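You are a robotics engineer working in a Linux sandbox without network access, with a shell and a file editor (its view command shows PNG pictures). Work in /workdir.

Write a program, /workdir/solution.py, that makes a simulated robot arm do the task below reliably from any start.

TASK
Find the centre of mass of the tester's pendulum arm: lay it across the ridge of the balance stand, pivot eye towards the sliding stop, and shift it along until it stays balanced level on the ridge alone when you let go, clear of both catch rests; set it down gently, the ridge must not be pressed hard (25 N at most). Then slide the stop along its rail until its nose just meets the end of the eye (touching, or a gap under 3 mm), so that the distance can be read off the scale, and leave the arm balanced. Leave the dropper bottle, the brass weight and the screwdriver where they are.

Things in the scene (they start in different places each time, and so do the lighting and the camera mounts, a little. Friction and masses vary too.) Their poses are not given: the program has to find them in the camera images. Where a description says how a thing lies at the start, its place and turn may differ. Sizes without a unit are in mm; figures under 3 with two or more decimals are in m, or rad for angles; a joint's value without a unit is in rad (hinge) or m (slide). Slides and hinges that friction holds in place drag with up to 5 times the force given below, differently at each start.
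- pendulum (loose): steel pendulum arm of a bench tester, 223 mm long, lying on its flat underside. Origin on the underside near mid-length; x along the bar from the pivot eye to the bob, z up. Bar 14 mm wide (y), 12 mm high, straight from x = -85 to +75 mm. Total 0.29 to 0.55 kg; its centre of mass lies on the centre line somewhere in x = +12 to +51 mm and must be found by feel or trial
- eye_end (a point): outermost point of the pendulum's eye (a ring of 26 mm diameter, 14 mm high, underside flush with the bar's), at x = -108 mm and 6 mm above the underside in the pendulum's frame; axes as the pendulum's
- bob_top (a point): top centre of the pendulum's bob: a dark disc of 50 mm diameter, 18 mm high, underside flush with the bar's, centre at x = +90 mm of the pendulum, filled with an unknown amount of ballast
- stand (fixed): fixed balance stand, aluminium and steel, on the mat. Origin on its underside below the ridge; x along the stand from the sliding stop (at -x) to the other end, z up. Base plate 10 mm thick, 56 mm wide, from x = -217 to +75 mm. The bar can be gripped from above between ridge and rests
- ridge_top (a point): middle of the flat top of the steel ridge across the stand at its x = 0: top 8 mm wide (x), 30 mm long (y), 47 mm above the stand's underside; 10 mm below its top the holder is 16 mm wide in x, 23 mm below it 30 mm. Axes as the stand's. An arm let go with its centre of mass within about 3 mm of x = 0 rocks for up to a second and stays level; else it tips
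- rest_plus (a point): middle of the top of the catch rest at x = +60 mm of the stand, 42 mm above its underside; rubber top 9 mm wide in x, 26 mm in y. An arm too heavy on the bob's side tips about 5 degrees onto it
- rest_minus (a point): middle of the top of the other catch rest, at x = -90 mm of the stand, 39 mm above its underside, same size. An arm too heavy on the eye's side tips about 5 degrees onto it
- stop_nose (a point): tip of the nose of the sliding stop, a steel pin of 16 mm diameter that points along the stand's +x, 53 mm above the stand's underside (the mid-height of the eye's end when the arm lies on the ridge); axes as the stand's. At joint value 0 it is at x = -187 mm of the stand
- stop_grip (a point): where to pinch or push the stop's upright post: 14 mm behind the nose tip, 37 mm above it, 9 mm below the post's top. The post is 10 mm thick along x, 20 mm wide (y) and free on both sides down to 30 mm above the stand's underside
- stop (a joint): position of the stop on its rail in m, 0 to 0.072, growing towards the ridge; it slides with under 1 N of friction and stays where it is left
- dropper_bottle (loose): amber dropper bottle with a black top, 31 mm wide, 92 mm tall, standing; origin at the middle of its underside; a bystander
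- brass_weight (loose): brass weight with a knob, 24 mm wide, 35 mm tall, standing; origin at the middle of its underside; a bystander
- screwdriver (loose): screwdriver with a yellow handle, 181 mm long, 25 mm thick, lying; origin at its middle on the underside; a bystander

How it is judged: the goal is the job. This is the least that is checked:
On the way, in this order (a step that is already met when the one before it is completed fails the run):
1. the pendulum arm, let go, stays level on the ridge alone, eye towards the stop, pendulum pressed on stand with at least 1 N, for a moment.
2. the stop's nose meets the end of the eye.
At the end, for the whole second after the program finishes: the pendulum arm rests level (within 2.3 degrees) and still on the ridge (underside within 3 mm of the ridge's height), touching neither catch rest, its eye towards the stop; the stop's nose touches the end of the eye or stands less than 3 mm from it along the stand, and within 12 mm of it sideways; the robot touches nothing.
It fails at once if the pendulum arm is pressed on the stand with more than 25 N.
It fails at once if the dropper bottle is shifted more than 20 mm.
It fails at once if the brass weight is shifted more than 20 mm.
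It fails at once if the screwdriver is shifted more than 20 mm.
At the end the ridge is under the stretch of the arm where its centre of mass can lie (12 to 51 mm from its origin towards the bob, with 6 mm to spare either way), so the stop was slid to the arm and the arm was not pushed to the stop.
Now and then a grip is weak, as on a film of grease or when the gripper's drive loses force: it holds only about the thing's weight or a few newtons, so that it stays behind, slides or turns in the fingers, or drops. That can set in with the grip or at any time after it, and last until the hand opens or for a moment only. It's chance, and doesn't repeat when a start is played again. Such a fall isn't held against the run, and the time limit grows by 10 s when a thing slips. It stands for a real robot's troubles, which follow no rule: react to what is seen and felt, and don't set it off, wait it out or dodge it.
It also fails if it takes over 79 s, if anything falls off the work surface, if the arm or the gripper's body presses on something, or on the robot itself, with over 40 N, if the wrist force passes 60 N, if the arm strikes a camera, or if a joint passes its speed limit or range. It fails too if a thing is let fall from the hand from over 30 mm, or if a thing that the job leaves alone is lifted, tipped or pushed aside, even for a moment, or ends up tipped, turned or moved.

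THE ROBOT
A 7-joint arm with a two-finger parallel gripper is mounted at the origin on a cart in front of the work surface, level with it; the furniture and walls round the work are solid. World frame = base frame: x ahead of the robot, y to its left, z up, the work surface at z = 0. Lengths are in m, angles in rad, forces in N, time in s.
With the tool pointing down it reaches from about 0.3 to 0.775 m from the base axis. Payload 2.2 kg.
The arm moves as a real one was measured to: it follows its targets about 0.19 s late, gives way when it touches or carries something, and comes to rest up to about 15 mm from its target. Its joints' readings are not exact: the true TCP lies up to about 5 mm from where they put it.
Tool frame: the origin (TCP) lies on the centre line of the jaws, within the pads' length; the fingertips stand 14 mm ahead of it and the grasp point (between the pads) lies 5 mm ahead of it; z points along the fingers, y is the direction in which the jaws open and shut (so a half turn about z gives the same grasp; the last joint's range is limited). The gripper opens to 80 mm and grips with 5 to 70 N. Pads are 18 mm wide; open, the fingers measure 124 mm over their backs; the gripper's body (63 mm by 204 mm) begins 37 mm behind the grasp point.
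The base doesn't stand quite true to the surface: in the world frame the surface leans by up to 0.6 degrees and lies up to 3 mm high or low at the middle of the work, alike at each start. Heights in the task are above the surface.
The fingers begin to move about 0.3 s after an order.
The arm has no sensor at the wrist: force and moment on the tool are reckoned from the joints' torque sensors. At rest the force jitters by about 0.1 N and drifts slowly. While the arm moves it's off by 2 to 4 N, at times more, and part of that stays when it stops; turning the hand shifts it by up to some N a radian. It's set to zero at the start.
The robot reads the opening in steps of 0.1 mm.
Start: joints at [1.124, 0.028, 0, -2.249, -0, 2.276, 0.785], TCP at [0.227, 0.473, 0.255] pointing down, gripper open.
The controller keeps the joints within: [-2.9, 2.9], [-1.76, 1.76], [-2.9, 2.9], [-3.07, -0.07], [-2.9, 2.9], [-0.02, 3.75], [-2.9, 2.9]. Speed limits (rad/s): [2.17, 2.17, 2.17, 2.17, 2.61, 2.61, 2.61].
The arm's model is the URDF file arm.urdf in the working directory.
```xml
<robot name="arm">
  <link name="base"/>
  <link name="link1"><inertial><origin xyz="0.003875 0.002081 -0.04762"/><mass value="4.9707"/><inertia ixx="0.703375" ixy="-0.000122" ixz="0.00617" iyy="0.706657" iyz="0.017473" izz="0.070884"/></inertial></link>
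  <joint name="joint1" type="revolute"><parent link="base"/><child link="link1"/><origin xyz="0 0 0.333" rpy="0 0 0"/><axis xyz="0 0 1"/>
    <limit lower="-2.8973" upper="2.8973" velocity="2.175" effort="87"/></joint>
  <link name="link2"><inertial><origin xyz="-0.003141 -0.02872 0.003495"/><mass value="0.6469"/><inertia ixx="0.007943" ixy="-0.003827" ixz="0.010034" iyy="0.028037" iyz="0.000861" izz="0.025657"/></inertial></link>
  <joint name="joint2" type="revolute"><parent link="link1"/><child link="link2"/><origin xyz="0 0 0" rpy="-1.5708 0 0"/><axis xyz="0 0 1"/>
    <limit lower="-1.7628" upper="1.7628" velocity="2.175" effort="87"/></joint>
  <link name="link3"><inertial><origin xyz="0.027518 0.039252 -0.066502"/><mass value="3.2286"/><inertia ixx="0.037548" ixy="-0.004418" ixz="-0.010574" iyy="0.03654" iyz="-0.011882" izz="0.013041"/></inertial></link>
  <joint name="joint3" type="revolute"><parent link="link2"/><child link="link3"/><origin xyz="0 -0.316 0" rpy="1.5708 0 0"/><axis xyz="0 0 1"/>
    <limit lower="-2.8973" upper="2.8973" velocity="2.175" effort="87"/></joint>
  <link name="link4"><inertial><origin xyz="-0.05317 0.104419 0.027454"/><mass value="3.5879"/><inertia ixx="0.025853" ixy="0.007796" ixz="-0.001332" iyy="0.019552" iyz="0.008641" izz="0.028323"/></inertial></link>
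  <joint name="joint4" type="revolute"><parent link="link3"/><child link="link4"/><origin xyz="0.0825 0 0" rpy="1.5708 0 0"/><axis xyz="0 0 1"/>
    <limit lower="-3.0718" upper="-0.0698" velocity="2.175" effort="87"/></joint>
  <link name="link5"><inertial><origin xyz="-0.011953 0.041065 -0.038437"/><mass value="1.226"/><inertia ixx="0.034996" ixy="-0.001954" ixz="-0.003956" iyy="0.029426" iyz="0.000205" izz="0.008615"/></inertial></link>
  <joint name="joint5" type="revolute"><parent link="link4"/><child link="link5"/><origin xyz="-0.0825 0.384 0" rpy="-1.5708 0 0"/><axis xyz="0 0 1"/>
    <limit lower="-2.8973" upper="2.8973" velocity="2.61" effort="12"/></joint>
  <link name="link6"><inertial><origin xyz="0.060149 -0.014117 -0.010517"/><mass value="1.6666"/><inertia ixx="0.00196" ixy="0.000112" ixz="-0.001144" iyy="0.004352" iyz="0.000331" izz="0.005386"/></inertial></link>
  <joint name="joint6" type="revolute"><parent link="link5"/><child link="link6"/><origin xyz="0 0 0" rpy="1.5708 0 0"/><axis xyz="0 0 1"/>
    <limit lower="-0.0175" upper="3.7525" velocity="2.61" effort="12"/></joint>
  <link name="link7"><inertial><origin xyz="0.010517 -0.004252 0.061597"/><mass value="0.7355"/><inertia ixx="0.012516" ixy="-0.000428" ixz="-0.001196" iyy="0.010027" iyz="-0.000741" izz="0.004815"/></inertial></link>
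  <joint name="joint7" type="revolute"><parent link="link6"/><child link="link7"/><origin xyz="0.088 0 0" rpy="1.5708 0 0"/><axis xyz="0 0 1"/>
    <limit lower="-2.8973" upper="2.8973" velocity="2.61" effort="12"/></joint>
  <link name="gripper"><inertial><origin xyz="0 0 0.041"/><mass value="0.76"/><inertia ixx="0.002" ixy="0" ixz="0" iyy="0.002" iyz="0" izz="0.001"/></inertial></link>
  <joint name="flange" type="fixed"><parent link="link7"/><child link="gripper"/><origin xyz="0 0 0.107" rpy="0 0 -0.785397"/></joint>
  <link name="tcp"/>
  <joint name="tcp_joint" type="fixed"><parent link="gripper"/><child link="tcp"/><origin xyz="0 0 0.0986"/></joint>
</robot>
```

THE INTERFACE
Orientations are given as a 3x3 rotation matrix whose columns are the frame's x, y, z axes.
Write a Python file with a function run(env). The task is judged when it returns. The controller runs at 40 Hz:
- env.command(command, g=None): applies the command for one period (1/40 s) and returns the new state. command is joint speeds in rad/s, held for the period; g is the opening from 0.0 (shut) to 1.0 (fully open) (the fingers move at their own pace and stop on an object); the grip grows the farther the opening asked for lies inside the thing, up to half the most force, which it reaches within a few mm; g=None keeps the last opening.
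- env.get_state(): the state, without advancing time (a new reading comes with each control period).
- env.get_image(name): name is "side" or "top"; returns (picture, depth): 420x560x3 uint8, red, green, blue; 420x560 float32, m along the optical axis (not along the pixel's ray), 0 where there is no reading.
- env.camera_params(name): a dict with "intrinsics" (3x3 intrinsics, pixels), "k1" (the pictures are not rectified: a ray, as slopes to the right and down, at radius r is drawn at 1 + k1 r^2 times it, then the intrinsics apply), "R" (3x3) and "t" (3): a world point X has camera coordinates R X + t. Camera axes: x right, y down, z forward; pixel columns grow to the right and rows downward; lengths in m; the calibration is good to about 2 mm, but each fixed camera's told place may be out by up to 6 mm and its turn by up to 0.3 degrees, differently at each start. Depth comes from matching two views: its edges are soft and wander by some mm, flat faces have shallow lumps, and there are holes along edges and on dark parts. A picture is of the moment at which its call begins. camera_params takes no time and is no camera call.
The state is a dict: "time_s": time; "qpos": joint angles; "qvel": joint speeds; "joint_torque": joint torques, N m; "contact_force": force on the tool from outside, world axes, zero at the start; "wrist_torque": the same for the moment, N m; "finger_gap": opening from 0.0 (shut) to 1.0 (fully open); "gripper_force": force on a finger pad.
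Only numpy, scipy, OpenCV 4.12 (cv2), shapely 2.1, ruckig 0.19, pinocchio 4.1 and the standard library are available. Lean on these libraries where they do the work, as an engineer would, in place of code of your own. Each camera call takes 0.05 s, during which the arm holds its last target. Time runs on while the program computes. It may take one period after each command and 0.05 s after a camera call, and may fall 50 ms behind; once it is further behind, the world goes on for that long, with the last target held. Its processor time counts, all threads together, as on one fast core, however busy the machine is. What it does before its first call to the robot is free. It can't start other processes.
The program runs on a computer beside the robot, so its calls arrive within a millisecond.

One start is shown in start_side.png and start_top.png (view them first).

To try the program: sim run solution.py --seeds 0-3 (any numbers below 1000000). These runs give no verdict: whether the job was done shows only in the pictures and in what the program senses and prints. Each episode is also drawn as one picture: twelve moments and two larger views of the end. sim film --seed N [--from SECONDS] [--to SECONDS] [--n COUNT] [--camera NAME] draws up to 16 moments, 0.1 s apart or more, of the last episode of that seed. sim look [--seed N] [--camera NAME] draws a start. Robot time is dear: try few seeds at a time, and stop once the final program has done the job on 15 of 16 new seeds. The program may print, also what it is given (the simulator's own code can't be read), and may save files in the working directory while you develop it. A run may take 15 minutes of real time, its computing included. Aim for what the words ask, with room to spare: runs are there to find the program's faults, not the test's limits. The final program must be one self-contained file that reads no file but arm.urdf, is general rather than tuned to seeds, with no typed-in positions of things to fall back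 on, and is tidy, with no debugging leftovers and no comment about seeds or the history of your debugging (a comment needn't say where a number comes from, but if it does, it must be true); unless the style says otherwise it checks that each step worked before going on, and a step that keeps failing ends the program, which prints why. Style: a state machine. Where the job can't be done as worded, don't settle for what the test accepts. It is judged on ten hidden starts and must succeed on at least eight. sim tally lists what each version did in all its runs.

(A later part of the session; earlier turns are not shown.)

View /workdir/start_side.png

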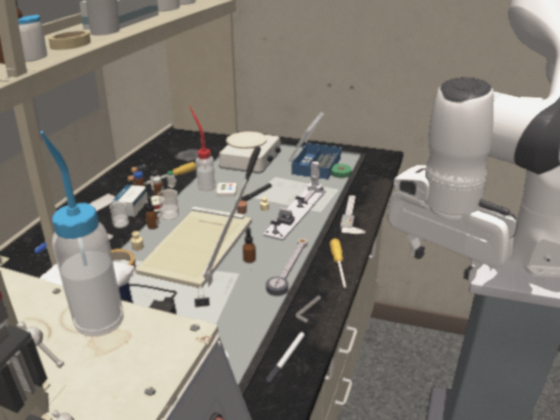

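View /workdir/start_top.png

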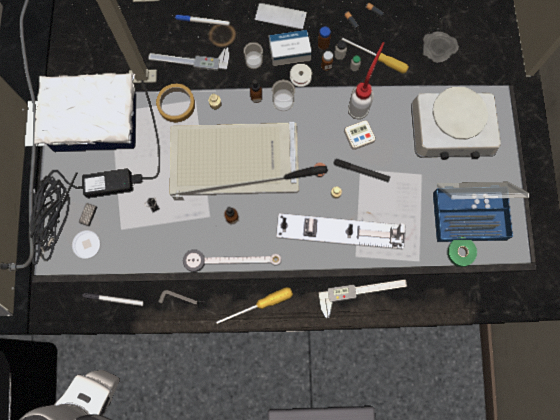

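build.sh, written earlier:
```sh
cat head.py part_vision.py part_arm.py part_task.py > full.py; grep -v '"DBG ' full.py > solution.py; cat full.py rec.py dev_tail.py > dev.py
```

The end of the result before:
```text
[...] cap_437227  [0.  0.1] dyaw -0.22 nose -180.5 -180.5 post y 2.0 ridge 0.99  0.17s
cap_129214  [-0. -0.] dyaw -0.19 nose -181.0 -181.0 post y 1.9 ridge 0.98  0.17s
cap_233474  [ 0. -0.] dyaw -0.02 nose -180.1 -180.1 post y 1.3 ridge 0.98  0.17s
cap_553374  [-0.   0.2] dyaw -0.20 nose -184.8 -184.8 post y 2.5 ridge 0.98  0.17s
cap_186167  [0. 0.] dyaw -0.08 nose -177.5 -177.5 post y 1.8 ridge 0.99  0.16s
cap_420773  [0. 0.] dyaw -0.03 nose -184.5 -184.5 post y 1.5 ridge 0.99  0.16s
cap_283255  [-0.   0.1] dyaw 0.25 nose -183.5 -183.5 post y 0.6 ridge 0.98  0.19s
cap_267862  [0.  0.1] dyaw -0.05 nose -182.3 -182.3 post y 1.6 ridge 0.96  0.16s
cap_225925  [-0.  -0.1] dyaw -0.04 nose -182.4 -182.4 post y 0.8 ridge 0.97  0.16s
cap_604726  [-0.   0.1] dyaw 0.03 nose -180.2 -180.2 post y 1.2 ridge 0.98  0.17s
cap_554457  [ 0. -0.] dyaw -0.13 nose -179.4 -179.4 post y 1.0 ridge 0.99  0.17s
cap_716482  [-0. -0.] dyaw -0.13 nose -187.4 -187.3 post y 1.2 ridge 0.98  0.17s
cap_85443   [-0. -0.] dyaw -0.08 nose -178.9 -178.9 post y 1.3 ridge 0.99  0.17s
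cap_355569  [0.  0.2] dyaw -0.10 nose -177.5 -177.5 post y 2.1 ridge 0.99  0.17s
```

```bash
cd /workdir && sh build.sh; awk 'length>120' solution.py; grep -n "DBG\|seed" solution.py; wc -l solution.py; cat solution.py | head -420
```

```bash
cd /workdir && sed -n 421,900p solution.py
```

```bash
cd /workdir && sed -n '901,$p' solution.py
```

```text
1035 solution.py
"""Balance the pendulum arm on the ridge of the stand, then slide the stop up to its eye.

The balance point is found by trial: the arm is set down, let go and looked at, and the way it tips halves the
stretch where its centre of mass can lie. It is held by the bob with the jaws along the bar, which keeps the
hand's long body clear of the tall things on either side. All positions come from the top camera.
"""
from enum import Enum, auto
from itertools import product

import cv2
import numpy as np
import pinocchio as pin
from ruckig import InputParameter, OutputParameter, Result, Ruckig, Synchronization
from scipy.ndimage import gaussian_filter1d, maximum_filter1d, uniform_filter1d
from scipy.spatial.transform import Rotation
from scipy.special import ndtr

MM = 1e-3

# Pendulum, in its own frame
EYE_END, EYE_X, BUSH_HEIGHT = -108 * MM, -95 * MM, 12 * MM
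BOB_X, BOB_HEIGHT, BOB_RADIUS, BOB_CAP_RADIUS = 90 * MM, 18 * MM, 25 * MM, 16.5 * MM
BAR_WIDTH, BAR_HEIGHT = 14 * MM, 12 * MM
COM_RANGE = (12 * MM, 51 * MM)

# Stand, in its own frame
PLATE_X, PLATE_WIDTH, PLATE_HEIGHT = (-217 * MM, 75 * MM), 56 * MM, 10 * MM
RIDGE_HEIGHT, RIDGE_WIDTH = 47 * MM, 8 * MM
NOSE_RANGE = (-187 * MM, -115 * MM)
POST_FRONT, POST_BACK = 9 * MM, 19 * MM     # behind the nose tip
POST_WIDTH, POST_TOP = 20 * MM, 99 * MM


class StepFailed(Exception):
    """A step did not do what it should."""


class Hopeless(Exception):
    """Trying again would not help."""


def wrap(angle):
    return (angle + np.pi) % (2 * np.pi) - np.pi


def span(lo, hi, step):
    return np.arange(lo, hi + step / 2, step)


def smooth_step(x, width):
    """0 for x well below zero, 1 for x well above it."""
    return ndtr(x / width)


class Pose:
    """Place (x, y, height above the mat), heading, pitch (+x end up) and roll of a thing."""

    def __init__(self, origin, yaw, pitch=0.0, roll=0.0):
        self.origin, self.yaw, self.pitch, self.roll = np.array(origin, float), yaw, pitch, roll
        self.R = Rotation.from_euler("ZYX", [yaw, -pitch, roll]).as_matrix()

    @classmethod
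    def of(cls, origin, R):
        yaw, dip, roll = Rotation.from_matrix(R).as_euler("ZYX")
        return cls(origin, yaw, -dip, roll)

    def __mul__(self, other):
        return Pose.of(self.at(*other.origin), self.R @ other.R)

    def inverse(self):
        return Pose.of(self.local(np.zeros(3)), self.R.T)

    def placed(self, x=None, y=None, z=None):
        """The same attitude, with some coordinates of the origin replaced."""
        origin = [old if new is None else new for old, new in zip(self.origin, (x, y, z))]
        return Pose(origin, self.yaw, self.pitch, self.roll)

    def raised(self, by):
        return self.placed(z=self.origin[2] + by)

    def at(self, x, y=0.0, z=0.0):
        return self.origin + np.stack(np.broadcast_arrays(x, y, z), -1) @ self.R.T

    def local(self, points):
        return (points - self.origin) @ self.R


class Camera:
    """The top camera. After the first look it works in the mat's frame, in which z is the height above the mat."""

    def __init__(self, env):
        self.env = env
        p = env.camera_params("top")
        self.K, self.k1, self.R, self.t = (np.asarray(p[k]) for k in ("intrinsics", "k1", "R", "t"))
        self.rays = self.mat = None

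    def look(self, frames):
        colours, depths = zip(*(self.env.get_image("top") for _ in range(frames)))
        colour = sum(c.astype(np.float32) for c in colours) / frames
        count = sum((d > 0).astype(np.float32) for d in depths)
        depth = sum(depths) / np.maximum(count, 1)
        around = cv2.blur(depth, (7, 7)) / np.maximum(cv2.blur(np.sign(count), (7, 7)), 1e-3)
        depth = np.where(count > 0, depth, around)
        if self.mat is None:
            self.rays = self.pixel_rays(depth.shape)
            self.mat = self.fit_mat(self.points(depth), colour.mean(2))
            self.R, self.t = self.R @ self.mat.R, self.t + self.R @ self.mat.origin
        points = self.points(depth)
        points[depth < 0.1, 2] = 0.0
        return View(self, colour, points)

    def pixel_rays(self, shape):
        rows, cols = np.indices(shape)
        drawn = np.dstack([cols - self.K[0, 2], rows - self.K[1, 2]]) / np.diag(self.K)[:2]
        slope = drawn
        for _ in range(6):
            slope = drawn / (1 + self.k1 * (slope[..., :1] ** 2 + slope[..., 1:] ** 2))
        return np.dstack([slope, np.ones(shape)])

    def points(self, depth):
        return ((self.rays * depth[..., None] - self.t) @ self.R).astype(np.float32)

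    @staticmethod
    def fit_mat(points, grey):
        """Pose of the plane through the light, low points within reach."""
        low = (np.hypot(points[..., 0], points[..., 1]) < REACH + 0.1) & (abs(points[..., 2]) < 0.025)
        points = points[low & (grey > 0.6 * np.median(grey[low & (grey > grey[low].mean())]))]
        basis = np.c_[points[:, :2], np.ones(len(points))]
        plane = np.array([0, 0, np.median(points[:, 2])])
        for band in (8, 5, 4, 3, 3):
            near = abs(points[:, 2] - basis @ plane) < band * MM
            plane = np.linalg.lstsq(basis[near], points[near, 2], rcond=None)[0]
        return Pose([0, 0, plane[2]], 0.0, plane[0], plane[1])

    def project(self, points):
        seen = points @ self.R.T + self.t
        slope = seen[..., :2] / seen[..., 2:]
        slope = slope * (1 + self.k1 * (slope ** 2).sum(-1, keepdims=True))
        return slope * np.diag(self.K)[:2] + self.K[:2, 2]

    def on_ray(self, points, heights):
        """The points at given heights that are seen in the same pixels as these."""
        lens = -self.t @ self.R
        return lens + (points - lens) * ((heights - lens[2]) / (points[..., 2] - lens[2]))[..., None]


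class View:
    """One averaged picture, with the point that each pixel shows."""

    def __init__(self, camera, colour, points):
        self.camera, self.points = camera, points
        self.height = np.ascontiguousarray(points[..., 2])
        self.grey = colour @ np.full(3, 1 / 3, np.float32)
        self.yellow = colour @ np.array([0.5, 0.5, -1], np.float32)

    def sample(self, image, points):
        """Values of an image where a two-dimensional array of points is seen."""
        pixels = self.camera.project(points).astype(np.float32)
        return cv2.remap(image, pixels, None, cv2.INTER_CUBIC, borderMode=cv2.BORDER_REPLICATE)

    def patch(self, image, pose, xs, ys, z):
        """An image resampled on a grid in the plane z of a pose; rows run along its x."""
        return self.sample(image, pose.at(xs[:, None], ys[None, :], z))

    def match(self, image, pose, centre, pattern, size, search):
        """Where pattern(x, y), of half-size `size`, fits best near `centre` of a pose, and how well."""
        step = 0.5 * MM
        offsets = [span(-s, s, step) for s in size]
        template = pattern(offsets[0][:, None], offsets[1][None, :]).astype(np.float32)
        xs, ys = (c + span(-s - r, s + r, step) for c, s, r in zip(centre, size, search))
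        score = cv2.matchTemplate(self.patch(image, pose, xs, ys, centre[2]), template, cv2.TM_CCOEFF_NORMED)
        i, j = np.unravel_index(score.argmax(), score.shape)
        shift = np.array([peak(score[:, j]), peak(score[i])]) * step - search
        return pose.at(centre[0] + shift[0], centre[1] + shift[1], centre[2]), score[i, j]


def peak(values):
    """Index of the largest value, to a fraction of a step."""
    i = int(np.argmax(values))
    if i in (0, len(values) - 1):
        return float(i)
    before, top, after = values[i - 1:i + 2]
    return i + 0.5 * (before - after) / min(before - 2 * top + after, -1e-12)


# ---------------------------------------------------------------- finding the things

REACH = 0.775
GRID = 4 * MM
BLUR = 1.8 * MM         # softness of edges in the picture
CAP_RADIUS = 33 * MM    # of the cap on the robot's wrist
BAR_PROBE_X = -65 * MM
BOB_SEEN_ABOVE_BAR = 8.3 * MM   # in the depth image, which flattens the narrow bar
WORLD = Pose([0, 0, 0], 0.0)


def stand_templates():
    """Height maps of the stand about its middle, with masks, for every heading."""
    offsets = span(-40 * GRID, 40 * GRID, GRID)
    grid = np.stack(np.broadcast_arrays(offsets[:, None], offsets[None, :], 0.0), -1)
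    templates = []
    for yaw in np.radians(np.arange(0, 360, 4)):
        local = Pose([0, 0, 0], yaw).local(grid)
        x, y = local[..., 0] + np.mean(PLATE_X), abs(local[..., 1])

        def block(x0, x1, half_width):
            return smooth_step(x - x0, GRID) * smooth_step(x1 - x, GRID) * smooth_step(half_width - y, GRID)

        height = (PLATE_HEIGHT * block(*PLATE_X, PLATE_WIDTH / 2) + 0.03 * block(-0.012, 0.012, 0.018)
                  + 0.03 * block(0.055, 0.065, 0.013) + 0.03 * block(-0.095, -0.085, 0.013)
                  + 0.008 * block(-0.2, -0.11, 0.007) + 0.025 * block(-0.212, -0.187, 0.015))
        mask = (x > PLATE_X[0] - 0.01) & (x < PLATE_X[1] + 0.01) & (y < PLATE_WIDTH / 2 + 0.012)
        templates.append((yaw, height.astype(np.float32), mask.astype(np.float32)))
    return templates


def find_stand(view, templates):
    """The stand's pose: roughly from the heights, then from the plate's edges and the ridge's top."""
    xs, ys = span(0.2, REACH + 0.16, GRID), span(-0.6, 0.6, GRID)
    heights = np.clip(view.patch(view.height, WORLD, xs, ys, 0.015), 0, RIDGE_HEIGHT)
    fits = []
    for yaw, model, mask in templates:
        energy = (model * model * mask).sum()
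        misfit = (cv2.matchTemplate(heights * heights, mask, cv2.TM_CCORR)
                  - 2 * cv2.matchTemplate(heights, model * mask, cv2.TM_CCORR)) / energy + 1
        i, j = np.unravel_index(misfit.argmin(), misfit.shape)
        fits.append((misfit[i, j], yaw, xs[i + len(mask) // 2], ys[j + len(mask) // 2]))
    misfit, yaw, x, y = min(fits)
    if misfit > 0.4:
        raise StepFailed("the stand is not in sight")

    # The plate is lighter than the mat in the light and darker in shadow, so either kind of edge counts
    step = 0.25 * MM
    xs, shifts = span(-0.1, 0.14, 2 * MM)[:, None], span(-8 * MM, 8 * MM, step)
    turns = np.radians(span(-4, 4, 0.2))
    middle = Pose([x, y, 0], yaw)
    score = np.zeros((len(turns), len(shifts)))
    for (i, turn), side in product(enumerate(turns), (1, -1)):
        across = view.sample(view.grey, middle.at(xs, side * PLATE_WIDTH / 2 + shifts + turn * xs, PLATE_HEIGHT))
        score[i] += abs(np.gradient(across, axis=1)).mean(0)
    score = gaussian_filter1d(score, 3, axis=1)
    turn, shift = turns[0] + peak(score.max(1)) * (turns[1] - turns[0]), shifts[0] + peak(score.max(0)) * step
    stand = Pose(Pose(middle.at(0.0, shift), yaw + turn).at(-np.mean(PLATE_X)), yaw + turn)

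    def ridge(x, y):
        return smooth_step(RIDGE_WIDTH / 2 - abs(x), BLUR) + 0 * y

    top, score = view.match(view.grey, stand, (0, 0, RIDGE_HEIGHT), ridge, (8 * MM, 10 * MM), (7 * MM, 0))
    if score < 0.6:
        raise StepFailed("the ridge is not where the stand should have it")
    return Pose([top[0], top[1], 0], wrap(stand.yaw))


def bob_pattern(x, y):
    """A light cap in a dark ring."""
    r = np.hypot(x, y)
    return smooth_step(BOB_CAP_RADIUS - r, BLUR) + 0.5 * smooth_step(r - BOB_RADIUS, BLUR)


def eye_pattern(x, y):
    """A brass bush."""
    return smooth_step(7 * MM - np.hypot(x, y), BLUR)


def top_height(view, point, radius):
    """Median height of what is seen round a point."""
    offsets = span(-radius, radius, 2 * MM)
    return float(np.median(view.patch(view.height, Pose(point, 0.0), offsets, offsets, 0.0)))


def bar_height(view, pendulum):
    """Height of the bar's top near the eye, at BAR_PROBE_X. Depth edges wander, so the bar's crest is followed."""
    xs = BAR_PROBE_X + span(-0.025, 0.025, 2 * MM)
    across = view.patch(view.height, pendulum, xs, span(-0.01, 0.01, MM), BAR_HEIGHT)
    return float(cv2.blur(across, (3, 3)).max(1).mean())


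def find_eye(view, pendulum):
    """Centre of the eye's bush, near where a pose of the pendulum puts it."""
    eye, score = view.match(view.yellow, pendulum, (EYE_X, 0, BUSH_HEIGHT), eye_pattern,
                            (11 * MM, 11 * MM), (14 * MM, 10 * MM))
    if score < 0.45:
        raise StepFailed("the pendulum's eye is not in sight")
    return eye


def find_pendulum(view):
    """Bob top, eye and pitch of the pendulum, wherever it lies face up: a bob with a bar that leads to a brass bush."""
    step = 2 * MM
    xs, ys = span(0.25, REACH + 0.1, step), span(-0.6, 0.6, step)
    offsets = span(-11 * step, 11 * step, step)
    score = cv2.matchTemplate(view.patch(view.grey, WORLD, xs, ys, RIDGE_HEIGHT),
                              bob_pattern(offsets[:, None], offsets[None, :]).astype(np.float32),
                              cv2.TM_CCOEFF_NORMED)
    turns = np.radians(np.arange(0, 360, 0.75))
    outwards = np.stack([np.cos(turns), np.sin(turns), 0 * turns], -1)[:, None]
    sideways = 15 * MM * np.cross([0, 0, 1], outwards)
    best = (0.0, None, None)
    for i, j in np.argwhere((score > 0.6) & (score == cv2.dilate(score, np.ones((15, 15))))):
        bob = np.array([xs[i + 11], ys[j + 11], RIDGE_HEIGHT])
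        height = top_height(view, bob, 10 * MM)
        if not BOB_HEIGHT / 2 < height < 0.2:
            continue
        bob = view.camera.on_ray(bob, height)
        bar = bob + outwards * span(0.035, 0.165, 5 * MM)[:, None]
        centre, left, right = (view.sample(view.height, bar + side * sideways) for side in (0, 1, -1))
        raised = np.clip((centre - np.maximum(left, right)) / (BAR_HEIGHT / 2), 0, 1).mean(1)
        brass = view.sample(view.yellow, bob + outwards * span(0.17, 0.195, 2 * MM)[:, None])
        brass = maximum_filter1d(np.clip(np.ptp(brass, axis=1) / 25, 0, 1), 5, mode="wrap")
        merit = score[i, j] * uniform_filter1d(raised, 3, mode="wrap") * brass
        if merit.max() > best[0]:
            best = (merit.max(), bob, turns[merit.argmax()] + np.pi)
    merit, bob, yaw = best
    if merit < 0.3:
        raise StepFailed("the pendulum is not in sight")

    bob, _ = view.match(view.grey, Pose(bob, yaw), (0, 0, 0), bob_pattern, (21 * MM, 21 * MM), (4 * MM, 4 * MM))
    eye = find_eye(view, Pose(Pose(bob, yaw).at(-BOB_X, 0, -BUSH_HEIGHT), yaw))
    bob = view.camera.on_ray(bob, top_height(view, bob, 12 * MM))
    pitch = 0.0
    for _ in range(2):
        rise = bob[2] - bar_height(view, pose_from(view.camera, bob, eye, bob[2], pitch)) - BOB_SEEN_ABOVE_BAR
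        pitch = np.arcsin(np.clip(rise / (BOB_X - BAR_PROBE_X), -0.7, 0.7))
    return bob, eye, pitch


def pose_from(camera, bob, eye, height, pitch):
    """The pendulum's pose from where its bob and eye are seen, given the height of the bob's top and the pitch."""
    bob = camera.on_ray(bob, height)
    eye = camera.on_ray(eye, Pose(bob, 0.0, pitch).at(EYE_X - BOB_X, 0, BUSH_HEIGHT - BOB_HEIGHT)[2])
    yaw = np.arctan2(bob[1] - eye[1], bob[0] - eye[0])
    return Pose(Pose(bob, yaw, pitch).at(-BOB_X, 0, -BOB_HEIGHT), yaw, pitch)


def find_nose(view, stand):
    """The x of the stop's nose tip along the stand, from the front edge of the post's light top."""
    xs, ys = span(NOSE_RANGE[0] - 0.03, NOSE_RANGE[1] + 0.01, 0.5 * MM), span(-7 * MM, 7 * MM, MM)
    heights = cv2.blur(view.patch(view.height, stand, xs, ys, POST_TOP), (5, 21)).max(1)
    if not 0.7 * POST_TOP < heights.max() < 1.2 * POST_TOP:
        raise StepFailed("the stop's post is not in sight")
    front = xs[heights.argmax()] + (POST_BACK - POST_FRONT) / 2
    xs = front + span(-8 * MM, 7 * MM, 0.25 * MM)
    fall = -gaussian_filter1d(view.patch(view.grey, stand, xs, ys, POST_TOP).mean(1), 3, order=1)
    return xs[0] + 0.25 * MM * peak(fall) + POST_FRONT


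def find_wrist_cap(view, expected):
    """Centre of the dark cap on the robot's wrist: the circle, near where the joint readings put it,
    round which the picture grows lighter outwards."""
    step, search, size = 0.5 * MM, 22 * MM, CAP_RADIUS + 3 * MM
    plane = Pose([*expected[:2], top_height(view, expected, 15 * MM)], 0.0)
    offsets = span(-size - search, size + search, step)
    slopes = np.array(np.gradient(view.patch(view.grey, plane, offsets, offsets, 0.0)))
    slopes /= np.hypot(*slopes) + 3.0
    spokes = np.array(np.meshgrid(span(-size, size, step), span(-size, size, step), indexing="ij"))
    ring = np.exp(-((np.hypot(*spokes) - CAP_RADIUS) / (1.5 * MM)) ** 2)
    score = sum(cv2.matchTemplate(slope, (spoke * ring / (CAP_RADIUS * ring.sum())).astype(np.float32), cv2.TM_CCORR)
                for slope, spoke in zip(slopes, spokes))
    i, j = np.unravel_index(score.argmax(), score.shape)
    if score[i, j] < 0.22 or abs(plane.origin[2] - expected[2]) > 0.02:
        raise StepFailed("the wrist is not seen where it should be")
    centre = plane.at(i * step - search, j * step - search)
    return view.camera.on_ray(centre, top_height(view, centre, 15 * MM))


def find_obstacles(view, pendulum):
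    """Points on the tops of all that stands on the bench, but for the pendulum.
    The depth image flattens thin things, so their heights are restored from its curvature."""
    soft = cv2.GaussianBlur(view.height, (0, 0), 1.2)
    xx, yy, xy = (cv2.Sobel(soft, cv2.CV_32F, *order, scale=0.25) for order in ((2, 0), (0, 2), (1, 1)))
    steepness = np.hypot(*np.gradient(soft))
    crest = np.maximum(3.5 * (np.hypot((xx - yy) / 2, xy) - (xx + yy) / 2) - 1.5 * steepness, 0)
    robot = cv2.dilate(soft, np.ones((15, 15))) > 0.235
    chosen = (soft > 0.02) & ~robot & (np.hypot(view.points[..., 0], view.points[..., 1]) < REACH + 0.15)
    points = view.camera.on_ray(view.points[chosen], (soft + crest)[chosen])
    x, y, z = pendulum.local(points).T
    points = points[(abs(x) > 0.125) | (abs(y) > BOB_RADIUS + 5 * MM) | (z > BOB_HEIGHT + 0.012)]
    points = points[np.argsort(-points[:, 2])]
    cells = np.floor(points[:, :2] / GRID).astype(int) @ [1, 10000]
    return points[np.unique(cells, return_index=True)[1]]


# ---------------------------------------------------------------- moving the arm

DT = 1 / 40
FULL_OPENING = 80 * MM
FINGERTIP = 14 * MM         # ahead of the TCP
FORCE_LIMIT = 14.0
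FAST = 0.3
HAND_TO_TOOL = np.array([[0, -1, 0], [-1, 0, 0], [0, 0, -1.0]])

# An approximate model of the arm's own spring-like controller and its joint friction
JOINT_STIFFNESS = np.array([56, 48, 60, 20, 35, 27, 15.0])
TOOL_STIFFNESS = np.array([265, 265, 265, 9, 9, 9.0])
JOINT_FRICTION = np.array([0.78, 0.97, 0.8, 0.53, 0.5, 0.8, 0.34])
ROTOR_INERTIA = 0.08
LAG_PERIODS, LAG_RATE = 4, 0.29         # the arm follows like a delay and a first-order lag

# The servo laid over it
LEAD, POSITION_GAIN, SPEED_GAIN, INTEGRAL_GAIN = 0.085, 1.1, 0.04, 5.0
FRICTION_SHARE, INERTIA_SHARE, DAMPING_RATE = 0.65, 0.7, 5.5
MAX_JOINT_SPEED = 1.8
FREE_JOINTS = [0, 1, 3, 4, 5, 6]        # joint 3 stays put, which keeps the elbow up


class Arm:
    """Servo for the hand. The hand's pose has its origin between the fingertips, x along the jaws' travel
    and z up the fingers, and is given in the mat's frame."""

    def __init__(self, env, model):
        self.env, self.model, self.data = env, model, model.createData()
        self.frame = model.getFrameId("tcp")
        self.state = env.get_state()
        self.mat = WORLD                # the mat's frame as the joint readings have it
        self.opening = FULL_OPENING
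        self.watch = None               # called in each period; may raise
        self.command = self.q
        self.force_limit = FORCE_LIMIT
        self.load, self.tolerated = np.zeros(3), 0.0
        self.integral, self.direction = np.zeros(7), np.zeros(7)
```

```text
        self.planner, self.plan, self.planned = Ruckig(6, DT), InputParameter(6), OutputParameter(6)
        self.plan.synchronization = Synchronization.Phase
        self.plan.max_acceleration = np.ones(6)
        self.plan.max_jerk = [7, 7, 7, 25, 20, 20]
        self.halt()

    @property
    def q(self):
        return np.array(self.state["qpos"])

    @property
    def time(self):
        return self.state["time_s"]

    @property
    def force(self):
        return np.asarray(self.state["contact_force"])

    @property
    def gap(self):
        return self.state["finger_gap"] * FULL_OPENING

    @property
    def goal(self):
        """Where the hand is being sent at this moment."""
        return Pose(self.plan.current_position[:3], *self.plan.current_position[3:])

    def forward(self, q):
        pin.framesForwardKinematics(self.model, self.data, q)
        return self.data.oMf[self.frame].translation.copy(), self.data.oMf[self.frame].rotation.copy()

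    def jacobian(self, q):
        return pin.computeFrameJacobian(self.model, self.data, q, self.frame, pin.LOCAL_WORLD_ALIGNED)

    def hand(self, q=None):
        """The hand's pose at given joint angles, or as measured."""
        tcp, R = self.forward(self.q if q is None else q)
        return Pose.of(self.mat.local(tcp + FINGERTIP * R[:, 2]), self.mat.R.T @ R @ HAND_TO_TOOL.T)

    def inverse(self, hand, q):
        """Joint angles near q for a hand pose, or None."""
        rotation = self.mat.R @ hand.R @ HAND_TO_TOOL
        place = self.mat.at(*hand.origin) - FINGERTIP * rotation[:, 2]
        q = q.copy()
        for _ in range(30):
            tcp, R = self.forward(q)
            error = np.r_[place - tcp, pin.log3(rotation @ R.T)]
            if abs(error).max() < 1e-6:
                break
            q[FREE_JOINTS] += np.clip(np.linalg.solve(self.jacobian(q)[:, FREE_JOINTS], error), -0.3, 0.3)
        in_range = (q > self.model.lowerPositionLimit + 0.08) & (q < self.model.upperPositionLimit - 0.08)
        return q if abs(error).max() < 1e-4 and in_range.all() else None

    @staticmethod
    def coordinates(hand):
        """A pose as six numbers, with the heading taken within the last joint's range."""
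        middle = np.arctan2(hand.origin[1], hand.origin[0]) + 0.75 * np.pi
        return np.r_[hand.origin, middle + wrap(hand.yaw - middle), hand.pitch, hand.roll]

    def halt(self):
        """Drop the motion under way and hold the hand where it is."""
        self.reference = self.expected = self.q
        self.delayed = [self.reference] * LAG_PERIODS
        self.speed, self.expected_speed = np.zeros(7), np.zeros(7)
        self.plan.current_position = self.coordinates(self.hand())
        self.plan.current_velocity = self.plan.current_acceleration = np.zeros(6)

    def correct(self, error):
        """Allow for the hand, which is at rest, having been found to be off its readings by `error`."""
        self.mat = self.mat.placed(*self.mat.at(*np.negative(error)))
        self.plan.current_position = self.coordinates(self.hand(self.reference))

    def tick(self, stiff=True):
        """One period towards the goal. The arm lags, so it is compared with a delayed copy of the reference;
        friction and inertia are fed forward. Unless stiff, it gives way and does not wind up."""
        q = self.q
        reference = self.inverse(self.goal, self.reference)
        if reference is None:
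            self.halt()
            raise StepFailed("the hand cannot reach there")
        speed = (reference - self.reference) / DT
        error, speed_error = self.expected - q, self.expected_speed - self.state["qvel"]
        self.delayed = self.delayed[1:] + [reference]
        self.expected_speed = LAG_RATE * (self.delayed[0] - self.expected) / DT
        self.expected = self.expected + self.expected_speed * DT
        self.direction = np.clip(self.direction + speed * DT / 4e-4, -1, 1)
        if stiff:
            self.integral += INTEGRAL_GAIN * error * DT

        J = self.jacobian(q)
        stiffness = np.diag(JOINT_STIFFNESS) + J.T @ (TOOL_STIFFNESS[:, None] * J)
        inertia = np.triu(pin.crba(self.model, self.data, q))
        inertia = inertia + np.triu(inertia, 1).T + ROTOR_INERTIA * np.eye(7)
        torque = (FRICTION_SHARE * JOINT_FRICTION * self.direction
                  + inertia @ (DAMPING_RATE * speed_error + INERTIA_SHARE * (speed - self.speed) / DT))
        wanted = (reference + LEAD * speed + POSITION_GAIN * error + SPEED_GAIN * speed_error + self.integral
                  + np.linalg.solve(stiffness, torque))
        step = np.clip(wanted - self.command, -MAX_JOINT_SPEED * DT, MAX_JOINT_SPEED * DT)
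        self.reference, self.speed, self.command = reference, speed, self.command + step
        self.state = self.env.command(step / DT, self.opening / FULL_OPENING)
        self.load += 0.4 * (self.force - self.load)
        load = np.linalg.norm(self.load)
        if load < FORCE_LIMIT / 2:
            self.tolerated = 0.0
        if load > max(self.force_limit, self.tolerated):
            self.tolerated = load + FORCE_LIMIT / 2      # room to come to rest and back off
            self.halt()
            raise StepFailed("the hand ran into something")
        if self.watch:
            self.watch()

    def wait(self, seconds, stiff=True):
        for _ in range(round(seconds / DT)):
            self.tick(stiff)

    def steps(self, target, speed):
        """Move in a straight line, yielding the distance left after each period."""
        end = self.coordinates(target)
        self.plan.target_position = end
        self.plan.max_velocity = [speed] * 3 + [1.2, 0.6, 0.6]
        self.plan.max_acceleration = [max(3 * speed, 0.3)] * 3 + [3, 2, 2]
        result = Result.Working
        while result == Result.Working:
            result = self.planner.update(self.plan, self.planned)
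            self.planned.pass_to_input(self.plan)
            self.tick()
            yield np.linalg.norm((end - self.plan.current_position) * [1, 1, 1, 0.2, 0.2, 0.2])

    def move(self, target, speed=FAST, blend=0.0):
        """Move to a pose; with a blend, return that far short of it so that the next move rounds the corner."""
        for left in self.steps(target, speed):
            if left < blend:
                return

    def brake(self):
        """Bring the motion under way to a smooth stop."""
        speed, hardest = np.array(self.plan.current_velocity), np.array(self.plan.max_acceleration)
        stop = self.plan.current_position + speed * (abs(speed) / (2 * hardest) + 0.1)
        self.move(Pose(stop[:3], *stop[3:]))

    def settle(self, tolerance=0.7 * MM, longest=1.0):
        for _ in range(round(longest / DT)):
            self.tick()
            off = np.linalg.norm(self.hand().origin - self.goal.origin)
            if off < tolerance and abs(self.expected_speed).max() < 0.01:
                return

    def touch_down(self, lowest, speed=12 * MM):
        """Sink until something holds the hand up; False if nothing does above `lowest`."""
        forces, heights = [], []
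        for _ in self.steps(self.goal.placed(z=lowest), speed):
            forces.append(self.force[2])
            heights.append(self.hand().origin[2])
            pressing = np.mean(forces[-3:]) - np.median(forces[-24:])
            stalled = len(heights) > 8 and heights[-4] - heights[-1] < speed * DT
            if (pressing > 2.0 and stalled) or pressing > 5.0:
                self.halt()
                return True
        return False

    def set_fingers(self, opening, longest=1.2):
        """Order an opening and wait until the fingers have stopped."""
        self.opening = opening
        self.wait(0.35, stiff=False)
        gaps = [self.gap]
        for _ in range(round(longest / DT)):
            self.tick(stiff=False)
            gaps.append(self.gap)
            if len(gaps) > 4 and np.ptp(gaps[-4:]) < 0.15 * MM:
                return


# ---------------------------------------------------------------- keeping clear

# Outlines as (x from, x to, half width, height of the underside)
PENDULUM_OUTLINE = [(EYE_END, -0.082, 0.013, 0.0), (-0.085, 0.075, 0.007, 0.0), (0.065, 0.115, 0.025, 0.0)]
HAND_OUTLINE = [(-0.102, 0.102, 0.0315, 0.046), (-0.102, 0.102, 0.0315, 0.09), (-0.025, 0.025, 0.044, 0.112)]
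SIDE_MARGIN, TOP_MARGIN = 10 * MM, 14 * MM


def hand_outline(opening):
    """The hand's body, the wrist and both tapering fingers."""
    fingers = [(opening / 2, opening / 2 + thickness, 0.0105, z)
               for thickness, z in ((0.012, 0.0), (0.017, 0.018), (0.022, 0.03))]
    return HAND_OUTLINE + fingers + [(-x1, -x0, half, z) for x0, x1, half, z in fingers]


def beyond(points, pose, outline):
    """For each part of an outline and each point: how far the point lies beside the column in which the part
    comes down, and how far below the part."""
    x, y, z = pose.local(points).T
    x0, x1, half, underside = np.array(outline).T[..., None]
    below = (underside - z) / pose.R[2, 2]
    x, y = x + below * pose.R[2, 0], y + below * pose.R[2, 1]
    return np.hypot(np.maximum(np.maximum(x0 - x, x - x1), 0), np.maximum(abs(y) - half, 0)), below


def nearby(points, place, radius):
    return points[np.hypot(points[:, 0] - place[0], points[:, 1] - place[1]) < radius]


def clearance(obstacles, hand, opening):
    """Least distance from the obstacles to a hand that comes down from above."""
    beside, below = beyond(nearby(obstacles, hand.origin, 0.15), hand, hand_outline(opening))
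    return np.hypot(beside, np.maximum(below, 0)).min(initial=0.05)


def along(corners):
    """Poses at short intervals on the straight legs between corners."""
    for a, b in zip(corners, corners[1:]):
        a, b = Arm.coordinates(a), Arm.coordinates(b)
        count = 2 + int(np.linalg.norm((b - a)[:4] * [1, 1, 0, 0.2]) / 0.012)
        yield from (Pose(c[:3], *c[3:]) for c in np.linspace(a, b, count))


def needed_heights(obstacles, poses, outline):
    """For each pose of a way, the height at which an outline passes just over the obstacles.
    What stands within the side margin of either end only must not be approached more closely than it is there."""
    gaps = [beyond(obstacles, pose.placed(z=0), outline) for pose in poses]
    margin = SIDE_MARGIN
    for beside, _ in (gaps[0], gaps[-1]):
        margin = np.where(beside > 2 * MM, np.minimum(margin, beside - MM), margin)
    return [(-below[beside < margin]).max(initial=0.0) for beside, below in gaps]


# ---------------------------------------------------------------- the job

WANTED_ROOM = 14 * MM
CAP_IN_HAND = 297 * MM              # the wrist cap's height above the fingertips
WIDE_OPENING, NARROW_OPENING, BOB_SQUEEZE = 64 * MM, 57 * MM, 35 * MM
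FIRM_GRIP = 25.0
ABOVE_BAR = 0.8 * MM
TIPPED = {-1: np.radians(-4.7), 0: 0.0, 1: np.radians(5.05)}       # pitch on either rest, and level
BALANCE_REACH = 2.5 * MM            # an arm that tips has its centre of mass at least this far off the ridge's middle
POST_OPENING, POST_SQUEEZE, POST_GRIP_HEIGHT = 36 * MM, 16 * MM, 84 * MM
POST_FORCE_LIMIT = 26.0             # the post pushes the hand into line as the jaws close
AIMED_GAP, LARGEST_GAP = 1.3 * MM, 2.0 * MM
LOST_MOTION = 0.3 * MM              # by which the stop moves less than the joint readings say
MOST_FAILURES, MOST_TRIALS, MOST_SLIDES = 5, 8, 5


def grasp_pose(turn, lean, ease):
    """The hand in the pendulum's frame. It pinches the part of the bob that stands above the bar, with the jaws
    along the bar but for `turn`; `lean` tips it sideways and `ease` lifts its end beyond the bob."""
    height = BAR_HEIGHT + ABOVE_BAR + abs(np.tan(lean)) * BAR_WIDTH / 2 + np.tan(ease) * 0.04
    return Pose([BOB_X, 0, height], turn, ease, lean)


class State(Enum):
    SURVEY = auto()
    CALIBRATE = auto()
    GRASP = auto()
    CARRY = auto()
    SET_DOWN = auto()
    INSPECT = auto()
    SLIDE_STOP = auto()
    RECOVER = auto()
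    DONE = auto()


class Lying(Enum):
    ON_MAT = auto()
    ON_RIDGE = auto()       # along the stand, level or tipped
    ASKEW = auto()          # anywhere else that a fall has left it


class Job:
    """One method for each state; each returns the next state or raises StepFailed."""

    def __init__(self, env):
        self.templates = stand_templates()
        self.arm = Arm(env, pin.buildModelFromUrdf("arm.urdf"))
        self.camera = Camera(env)
        self.stand = self.pendulum = self.obstacles = self.bystanders = None
        self.lying = Lying.ON_MAT
        self.calibrated = False
        self.com = COM_RANGE            # where the centre of mass can still be
        self.trial = None               # the x of the pendulum that is to go on the ridge
        self.grasp = None               # the hand in the pendulum's frame
        self.picked = None              # the hand's pose when it took hold
        self.released = None            # the pendulum's pose, by the joint readings, when it was let go
        self.nose = self.nose_goal = None
        self.trials = self.slides = 0

    def log(self, text):
        print(f"{self.arm.time:5.1f} s  {text}")

    def run(self):
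        handlers = {State.SURVEY: self.survey, State.CALIBRATE: self.calibrate, State.GRASP: self.grasp_bob,
                    State.CARRY: self.carry, State.SET_DOWN: self.set_down, State.INSPECT: self.inspect,
                    State.SLIDE_STOP: self.slide_stop, State.RECOVER: self.recover}
        state, failures = State.SURVEY, 0
        while state is not State.DONE:
            try:
                state = handlers[state]()
            except StepFailed as reason:
                self.log(f"{state.name} failed: {reason}")
                self.arm.watch = None
                failures += 1
                if failures > MOST_FAILURES:
                    raise Hopeless("too many steps have failed") from reason
                state = State.RECOVER
        self.log("done: the arm is balanced and the stop meets its eye")

    # ------------------------------------------------------------ planning

    def on_ridge(self, x):
        """The pendulum level on the stand, with its point x on the ridge."""
        return Pose(self.stand.at(-x, 0, RIDGE_HEIGHT), self.stand.yaw)

    def choose_grasp(self, opening):
        """The next trial point, and the squarest grasp that leaves room both at the pick and at the ridge."""
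        middle = np.mean(self.com)
        around_pick = self.bystanders if self.lying is Lying.ON_RIDGE else self.obstacles
        best = (np.inf,)
        for turn, lean, ease in product((0, 10, -10, 20, -20), (0, 4, -4, 8, -8), (0, 1.8)):
            awkward = 5 * (turn / 20) ** 2 + 6 * (lean / 8) ** 2 + ease * (1 + abs(lean))
            if awkward >= best[0]:
                continue
            grasp = grasp_pose(*np.radians([turn, lean, ease]))
            at_pick = clearance(around_pick, self.pendulum * grasp, opening)
            for shift in np.linspace(0, max(np.ptp(self.com) / 2, BALANCE_REACH), 5):
                at_ridge = clearance(self.bystanders, self.on_ridge(middle + shift) * grasp, NARROW_OPENING)
                tight = sum((max(WANTED_ROOM - room, 0) / MM) ** 2 / 8 + 100 * (room < MM)
                            for room in (at_pick, at_ridge))
                cost = awkward + tight + 2 * shift / MM
                if cost < best[0]:
                    best = (cost, min(at_pick, at_ridge), middle + shift, grasp)
        _, room, self.trial, self.grasp = best
        if room < MM:
            raise StepFailed("there is no room for the hand")

    def choose_route(self, start, end):
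        """Corners of a low, short way for the hand that avoids carrying the pendulum over other things."""
        routes = [[start, end]]
        for lane in end.origin[0] + span(-0.12, 0.04, 0.02):
            if lane > min(start.origin[0], end.origin[0]) - 0.07:
                routes += [[start, first.placed(lane, start.origin[1]), end.placed(x=lane), end]
                           for first in (start, end)]
        held = self.grasp.inverse()
        post = self.stand.at(self.nose - POST_FRONT, span(-0.01, 0.01, 0.01), POST_TOP)
        things = np.vstack([nearby(self.bystanders, (start.origin + end.origin) / 2, 0.35), post])
        things = things[things[:, 2] > 0.027]
        best = (np.inf,)
        for route in routes:
            poses = list(along(route))
            under = needed_heights(things, [pose * held for pose in poses], PENDULUM_OUTLINE)
            hand = max(needed_heights(things, poses, hand_outline(2 * BOB_RADIUS)))
            height = TOP_MARGIN + max(max(RIDGE_HEIGHT, *under) + self.grasp.origin[2], hand, start.origin[2])
            cost = 0.012 * len(poses) + 3 * height + 0.5 * sum(under)
            if cost < best[0]:
                best = (cost, [corner.placed(z=height) for corner in route])
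        return best[1]

    # ------------------------------------------------------------ motions

    def travel(self, target):
        """Take the empty hand up and across to above a pose; returns the pose it is about to reach."""
        arm = self.arm
        tall = self.obstacles[self.obstacles[:, 2] > POST_TOP]
        needed = needed_heights(tall, list(along([arm.goal, target])), hand_outline(arm.opening))
        height = TOP_MARGIN + max(POST_TOP, *needed)
        if arm.goal.origin[2] < height:
            arm.move(arm.goal.placed(z=height), blend=6 * MM)
        above = target.placed(z=height)
        arm.move(above, blend=6 * MM)
        return above

    def step_back(self):
        """Take the hand towards the robot, out of the camera's way."""
        hand = self.arm.goal
        self.arm.force_limit = FORCE_LIMIT
        nearest = min(hand.origin[0], *self.stand.at(np.array(PLATE_X))[:, 0])
        self.arm.move(self.travel(hand.placed(x=max(nearest - 0.18, 0.35))))
        self.arm.wait(0.2)

    def check_hold(self):
        if abs(self.arm.gap - 2 * BOB_RADIUS) > 4 * MM:
            raise StepFailed("the bob is not between the fingers")

    def check_lifted(self):
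        """The eye must have come up with the hand. As the jaws centre the bob, it also shows the readings' error."""
        self.arm.wait(0.4)
        view = self.camera.look(2)
        self.arm.tick()
        held = self.arm.hand() * self.grasp.inverse()
        eye = find_eye(view, held)
        sag = held.at(BAR_PROBE_X, 0, BAR_HEIGHT)[2] - bar_height(view, held)
        if sag > 0.012:
            raise StepFailed("the pendulum hangs down in the fingers")
        self.arm.correct(held.R[:, 0] * (held.local(eye)[0] - EYE_X))

    # ------------------------------------------------------------ states

    def survey(self):
        """Find the stand, the stop, the pendulum and what is in the way."""
        view = self.camera.look(4)
        stand = find_stand(view, self.templates)
        self.pendulum = pose_from(self.camera, *find_pendulum(view)[:2], BOB_HEIGHT, 0.0)
        self.obstacles = find_obstacles(view, self.pendulum)
        x, y, _ = stand.local(self.obstacles).T
        self.bystanders = self.obstacles[(abs(x - np.mean(PLATE_X)) > np.ptp(PLATE_X) / 2 + 0.01)
                                         | (abs(y) > PLATE_WIDTH / 2 + 5 * MM)]
        self.nose, self.stand = find_nose(view, stand), stand
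        self.arm.mat = self.camera.mat
        self.arm.halt()
        return State.CALIBRATE

    def calibrate(self):
        """Hold the hand above the bob and compare the wrist's place in the picture with the joint readings."""
        arm = self.arm
        arm.opening = WIDE_OPENING
        arm.move(self.travel(Pose(self.pendulum.at(BOB_X), self.pendulum.yaw)))
        arm.wait(0.4)
        view = self.camera.look(2)
        arm.tick()
        expected = arm.hand().at(0, 0, CAP_IN_HAND)
        arm.correct(find_wrist_cap(view, expected) - expected)
        self.calibrated = True
        return State.GRASP

    def grasp_bob(self):
        """Pinch the bob. Off the ridge, the height is found by touching the bar with the inner finger."""
        arm = self.arm
        self.trials += 1
        if self.trials > MOST_TRIALS:
            raise Hopeless("the arm has not balanced in any trial")
        arm.opening = NARROW_OPENING if self.lying is Lying.ON_RIDGE else WIDE_OPENING
        self.choose_grasp(arm.opening)
        target = self.pendulum * self.grasp
        arm.move(self.travel(target))
        arm.move(target.raised(12 * MM), 0.15)
        arm.settle(1.5 * MM)
        if self.lying is not Lying.ON_RIDGE:
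            if not arm.touch_down(target.origin[2] - 15 * MM):
                raise StepFailed("the finger did not meet the bar")
            found = arm.hand().origin[2] + ABOVE_BAR - target.origin[2]
            if self.lying is Lying.ON_MAT:
                arm.correct([0, 0, -found])
            else:
                target = target.raised(found)
        arm.move(target, 0.025)
        arm.settle(0.5 * MM)
        self.picked = target
        arm.set_fingers(BOB_SQUEEZE)
        arm.halt()
        self.check_hold()
        if arm.state["gripper_force"] < FIRM_GRIP:
            raise StepFailed("the grip is weak")
        return State.CARRY

    def carry(self):
        """Lift the pendulum and bring its trial point just above the ridge."""
        arm = self.arm
        target = self.on_ridge(self.trial) * self.grasp
        arm.watch = self.check_hold
        if self.lying is Lying.ON_RIDGE:
            arm.move(arm.goal.raised(8 * MM), 0.05, blend=2 * MM)
            arm.move(target.raised(7 * MM), 0.05)
        else:
            level = Pose(self.picked.origin, self.pendulum.yaw) * self.grasp.placed(0, 0, 0)
            route = self.choose_route(level, target)
            arm.move(arm.goal.placed(z=route[0].origin[2]), 0.15, blend=5 * MM)
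            arm.move(route[0], 0.15)
            self.check_lifted()
            for corner in route[1:-1]:
                arm.move(corner, 0.2, blend=5 * MM)
            arm.move(route[-1], 0.2)
            arm.move(target.raised(9 * MM), 0.1)
        arm.settle()
        return State.SET_DOWN

    def set_down(self):
        """Sink until the ridge takes the weight, let go and get out of the camera's way."""
        arm = self.arm
        if not arm.touch_down(RIDGE_HEIGHT + self.grasp.origin[2] - 8 * MM):
            raise StepFailed("the pendulum did not meet the ridge")
        arm.watch = None
        self.released = arm.hand() * self.grasp.inverse()
        arm.set_fingers(NARROW_OPENING)
```

```text
        self.step_back()
        return State.INSPECT

    def inspect(self):
        """See how the pendulum lies and where the stop is, and decide what is left to do."""
        view = self.camera.look(4)
        side = self.locate_pendulum(view)
        if self.lying is not Lying.ON_RIDGE:
            self.log("the pendulum is not on the ridge")
            self.released = None
            return self.make_room()
        self.nose = find_nose(view, self.stand)
        ridge_x = self.pendulum.local(self.stand.at(0, 0, RIDGE_HEIGHT))[0]
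        self.learn_from_release()
        if side:
            self.log(f"with x = {ridge_x / MM:.1f} mm on the ridge it tips towards the {'eye' if side > 0 else 'bob'}")
            self.narrow_down(ridge_x, side)
            return self.make_room()

        eye_x, eye_y, _ = self.stand.local(self.pendulum.at(EYE_END))
        self.com = (ridge_x - BALANCE_REACH, ridge_x + BALANCE_REACH)
        self.log(f"balanced with x = {ridge_x / MM:.1f} mm on the ridge; "
                 f"the nose is {(eye_x - self.nose) / MM:.1f} mm from the eye")
        if abs(eye_y) > 7 * MM:
            self.log("the eye is out of line with the nose")
            return self.make_room()
        if abs(eye_x - self.nose) < LARGEST_GAP:
            return State.DONE
        self.nose_goal = eye_x - AIMED_GAP
        return State.SLIDE_STOP

    def locate_pendulum(self, view):
        """Update the pendulum's pose. On the ridge, returns 0 if it is level, -1 for bob down, 1 for eye down."""
        bob, eye, pitch = find_pendulum(view)
        side = min(TIPPED, key=lambda s: abs(TIPPED[s] - pitch))
        eye = self.camera.on_ray(eye, bob[2] - np.sin(pitch) * (BOB_X - EYE_X) + BUSH_HEIGHT - BOB_HEIGHT)
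        (bob_x, bob_y, _), (eye_x, eye_y, _) = self.stand.local(bob), self.stand.local(eye)
        seated_height = RIDGE_HEIGHT + BOB_HEIGHT + np.sin(TIPPED[side]) * (bob_x + side * RIDGE_WIDTH / 2)
        if (0.025 < bob_x < 0.09 and eye_x < bob_x and max(abs(bob_y), abs(eye_y)) < 0.018
                and abs(bob[2] - seated_height) < 7 * MM and abs(pitch) < np.radians(8)):
            self.lying, self.pendulum = Lying.ON_RIDGE, pose_from(self.camera, bob, eye, seated_height, TIPPED[side])
        elif bob[2] < BOB_HEIGHT + 6 * MM and abs(pitch) < np.radians(2):
            self.lying, self.pendulum = Lying.ON_MAT, pose_from(self.camera, bob, eye, BOB_HEIGHT, 0.0)
        else:
            self.lying, self.pendulum = Lying.ASKEW, pose_from(self.camera, bob, eye, bob[2], pitch)
        return side

    def learn_from_release(self):
        """The jaws centre the bob and the ridge sets its height, so where it was left shows the readings' error."""
        if self.released is None:
            return
        lengthways = (self.pendulum.at(BOB_X) - self.released.at(BOB_X)) @ self.stand.R[:, 0]
        upwards = RIDGE_HEIGHT - self.released.origin[2]
        if abs(lengthways) < 7 * MM:
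            self.arm.correct(lengthways * self.stand.R[:, 0])
        if abs(upwards) < 2.5 * MM and self.grasp.pitch == 0:
            self.arm.correct([0, 0, upwards])
        self.released = None

    def narrow_down(self, ridge_x, side):
        """Halve the stretch where the centre of mass can be; reopen it if the trials contradict each other."""
        lo, hi = self.com
        edge = ridge_x - side * BALANCE_REACH
        lo, hi = (lo, min(hi, edge)) if side > 0 else (max(lo, edge), hi)
        self.com = (lo, hi) if lo <= hi else tuple(sorted((edge, edge - side * BALANCE_REACH)))

    def make_room(self):
        """Go on to another trial, but first draw the stop back if the eye could run into it."""
        self.nose_goal = EYE_END - COM_RANGE[1] - 0.015
        return State.SLIDE_STOP if self.nose > self.nose_goal + 7 * MM else State.GRASP

    def slide_stop(self):
        """Pinch the post from the sides and slide it by the distance that was seen."""
        arm = self.arm
        self.slides += 1
        if self.slides > MOST_SLIDES:
            raise Hopeless("the stop does not stay where it should")
        post_x = self.nose - (POST_FRONT + POST_BACK) / 2
        post = Pose(self.stand.at(post_x, 0, POST_GRIP_HEIGHT), self.stand.yaw + np.pi / 2)
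        arm.opening = POST_OPENING
        arm.move(self.travel(post))
        arm.move(post, 0.1)
        arm.settle()
        approach = arm.hand()
        arm.force_limit = POST_FORCE_LIMIT
        for opening in np.linspace(POST_OPENING - 4 * MM, POST_SQUEEZE, 26):       # slowly, as the post cannot give way
            arm.opening = opening
            arm.tick(stiff=False)
        arm.set_fingers(POST_SQUEEZE)
        if abs(arm.gap - POST_WIDTH) > 2.5 * MM:
            raise StepFailed("the post is not between the fingers")
        arm.halt()
        start = arm.goal
        self.nose += (start.origin - approach.origin) @ self.stand.R[:, 0]      # dragged while the jaws centred
        distance = self.nose_goal - self.nose
        distance += np.sign(distance) * LOST_MOTION

        def slid(by):
            return start.placed(*(start.origin + by * self.stand.R[:, 0]))

        if abs(distance) > 5 * MM:
            arm.move(slid(distance - 4 * MM * np.sign(distance)), 0.04)
        arm.move(slid(distance), 6 * MM)
        arm.wait(0.5)
        self.nose += (arm.hand().origin - start.origin) @ self.stand.R[:, 0]
        arm.halt()
        arm.set_fingers(POST_OPENING)
        self.step_back()
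        return State.INSPECT

    def recover(self):
        """Put back what is still held, get clear, and start again from a fresh look."""
        arm = self.arm
        if self.stand is None:
            return State.SURVEY
        arm.brake()
        arm.set_fingers(arm.opening)
        holding = arm.opening == BOB_SQUEEZE and arm.gap > BOB_SQUEEZE + 2 * MM
        if holding and np.linalg.norm(arm.goal.origin - self.picked.origin) > 3 * MM:
            for corner in self.choose_route(arm.goal, self.picked):
                arm.move(corner, 0.15)
            arm.move(self.picked.raised(0.02), 0.08)
            arm.settle(1.5 * MM)
            arm.touch_down(self.picked.origin[2] - 3 * MM)
        arm.set_fingers(POST_OPENING if arm.opening == POST_SQUEEZE else max(arm.opening, NARROW_OPENING))
        self.step_back()
        return State.INSPECT if self.calibrated else State.CALIBRATE


def run(env):
    job = Job(env)
    try:
        job.run()
    except Hopeless as reason:
        job.log(f"giving up: {reason}")
```

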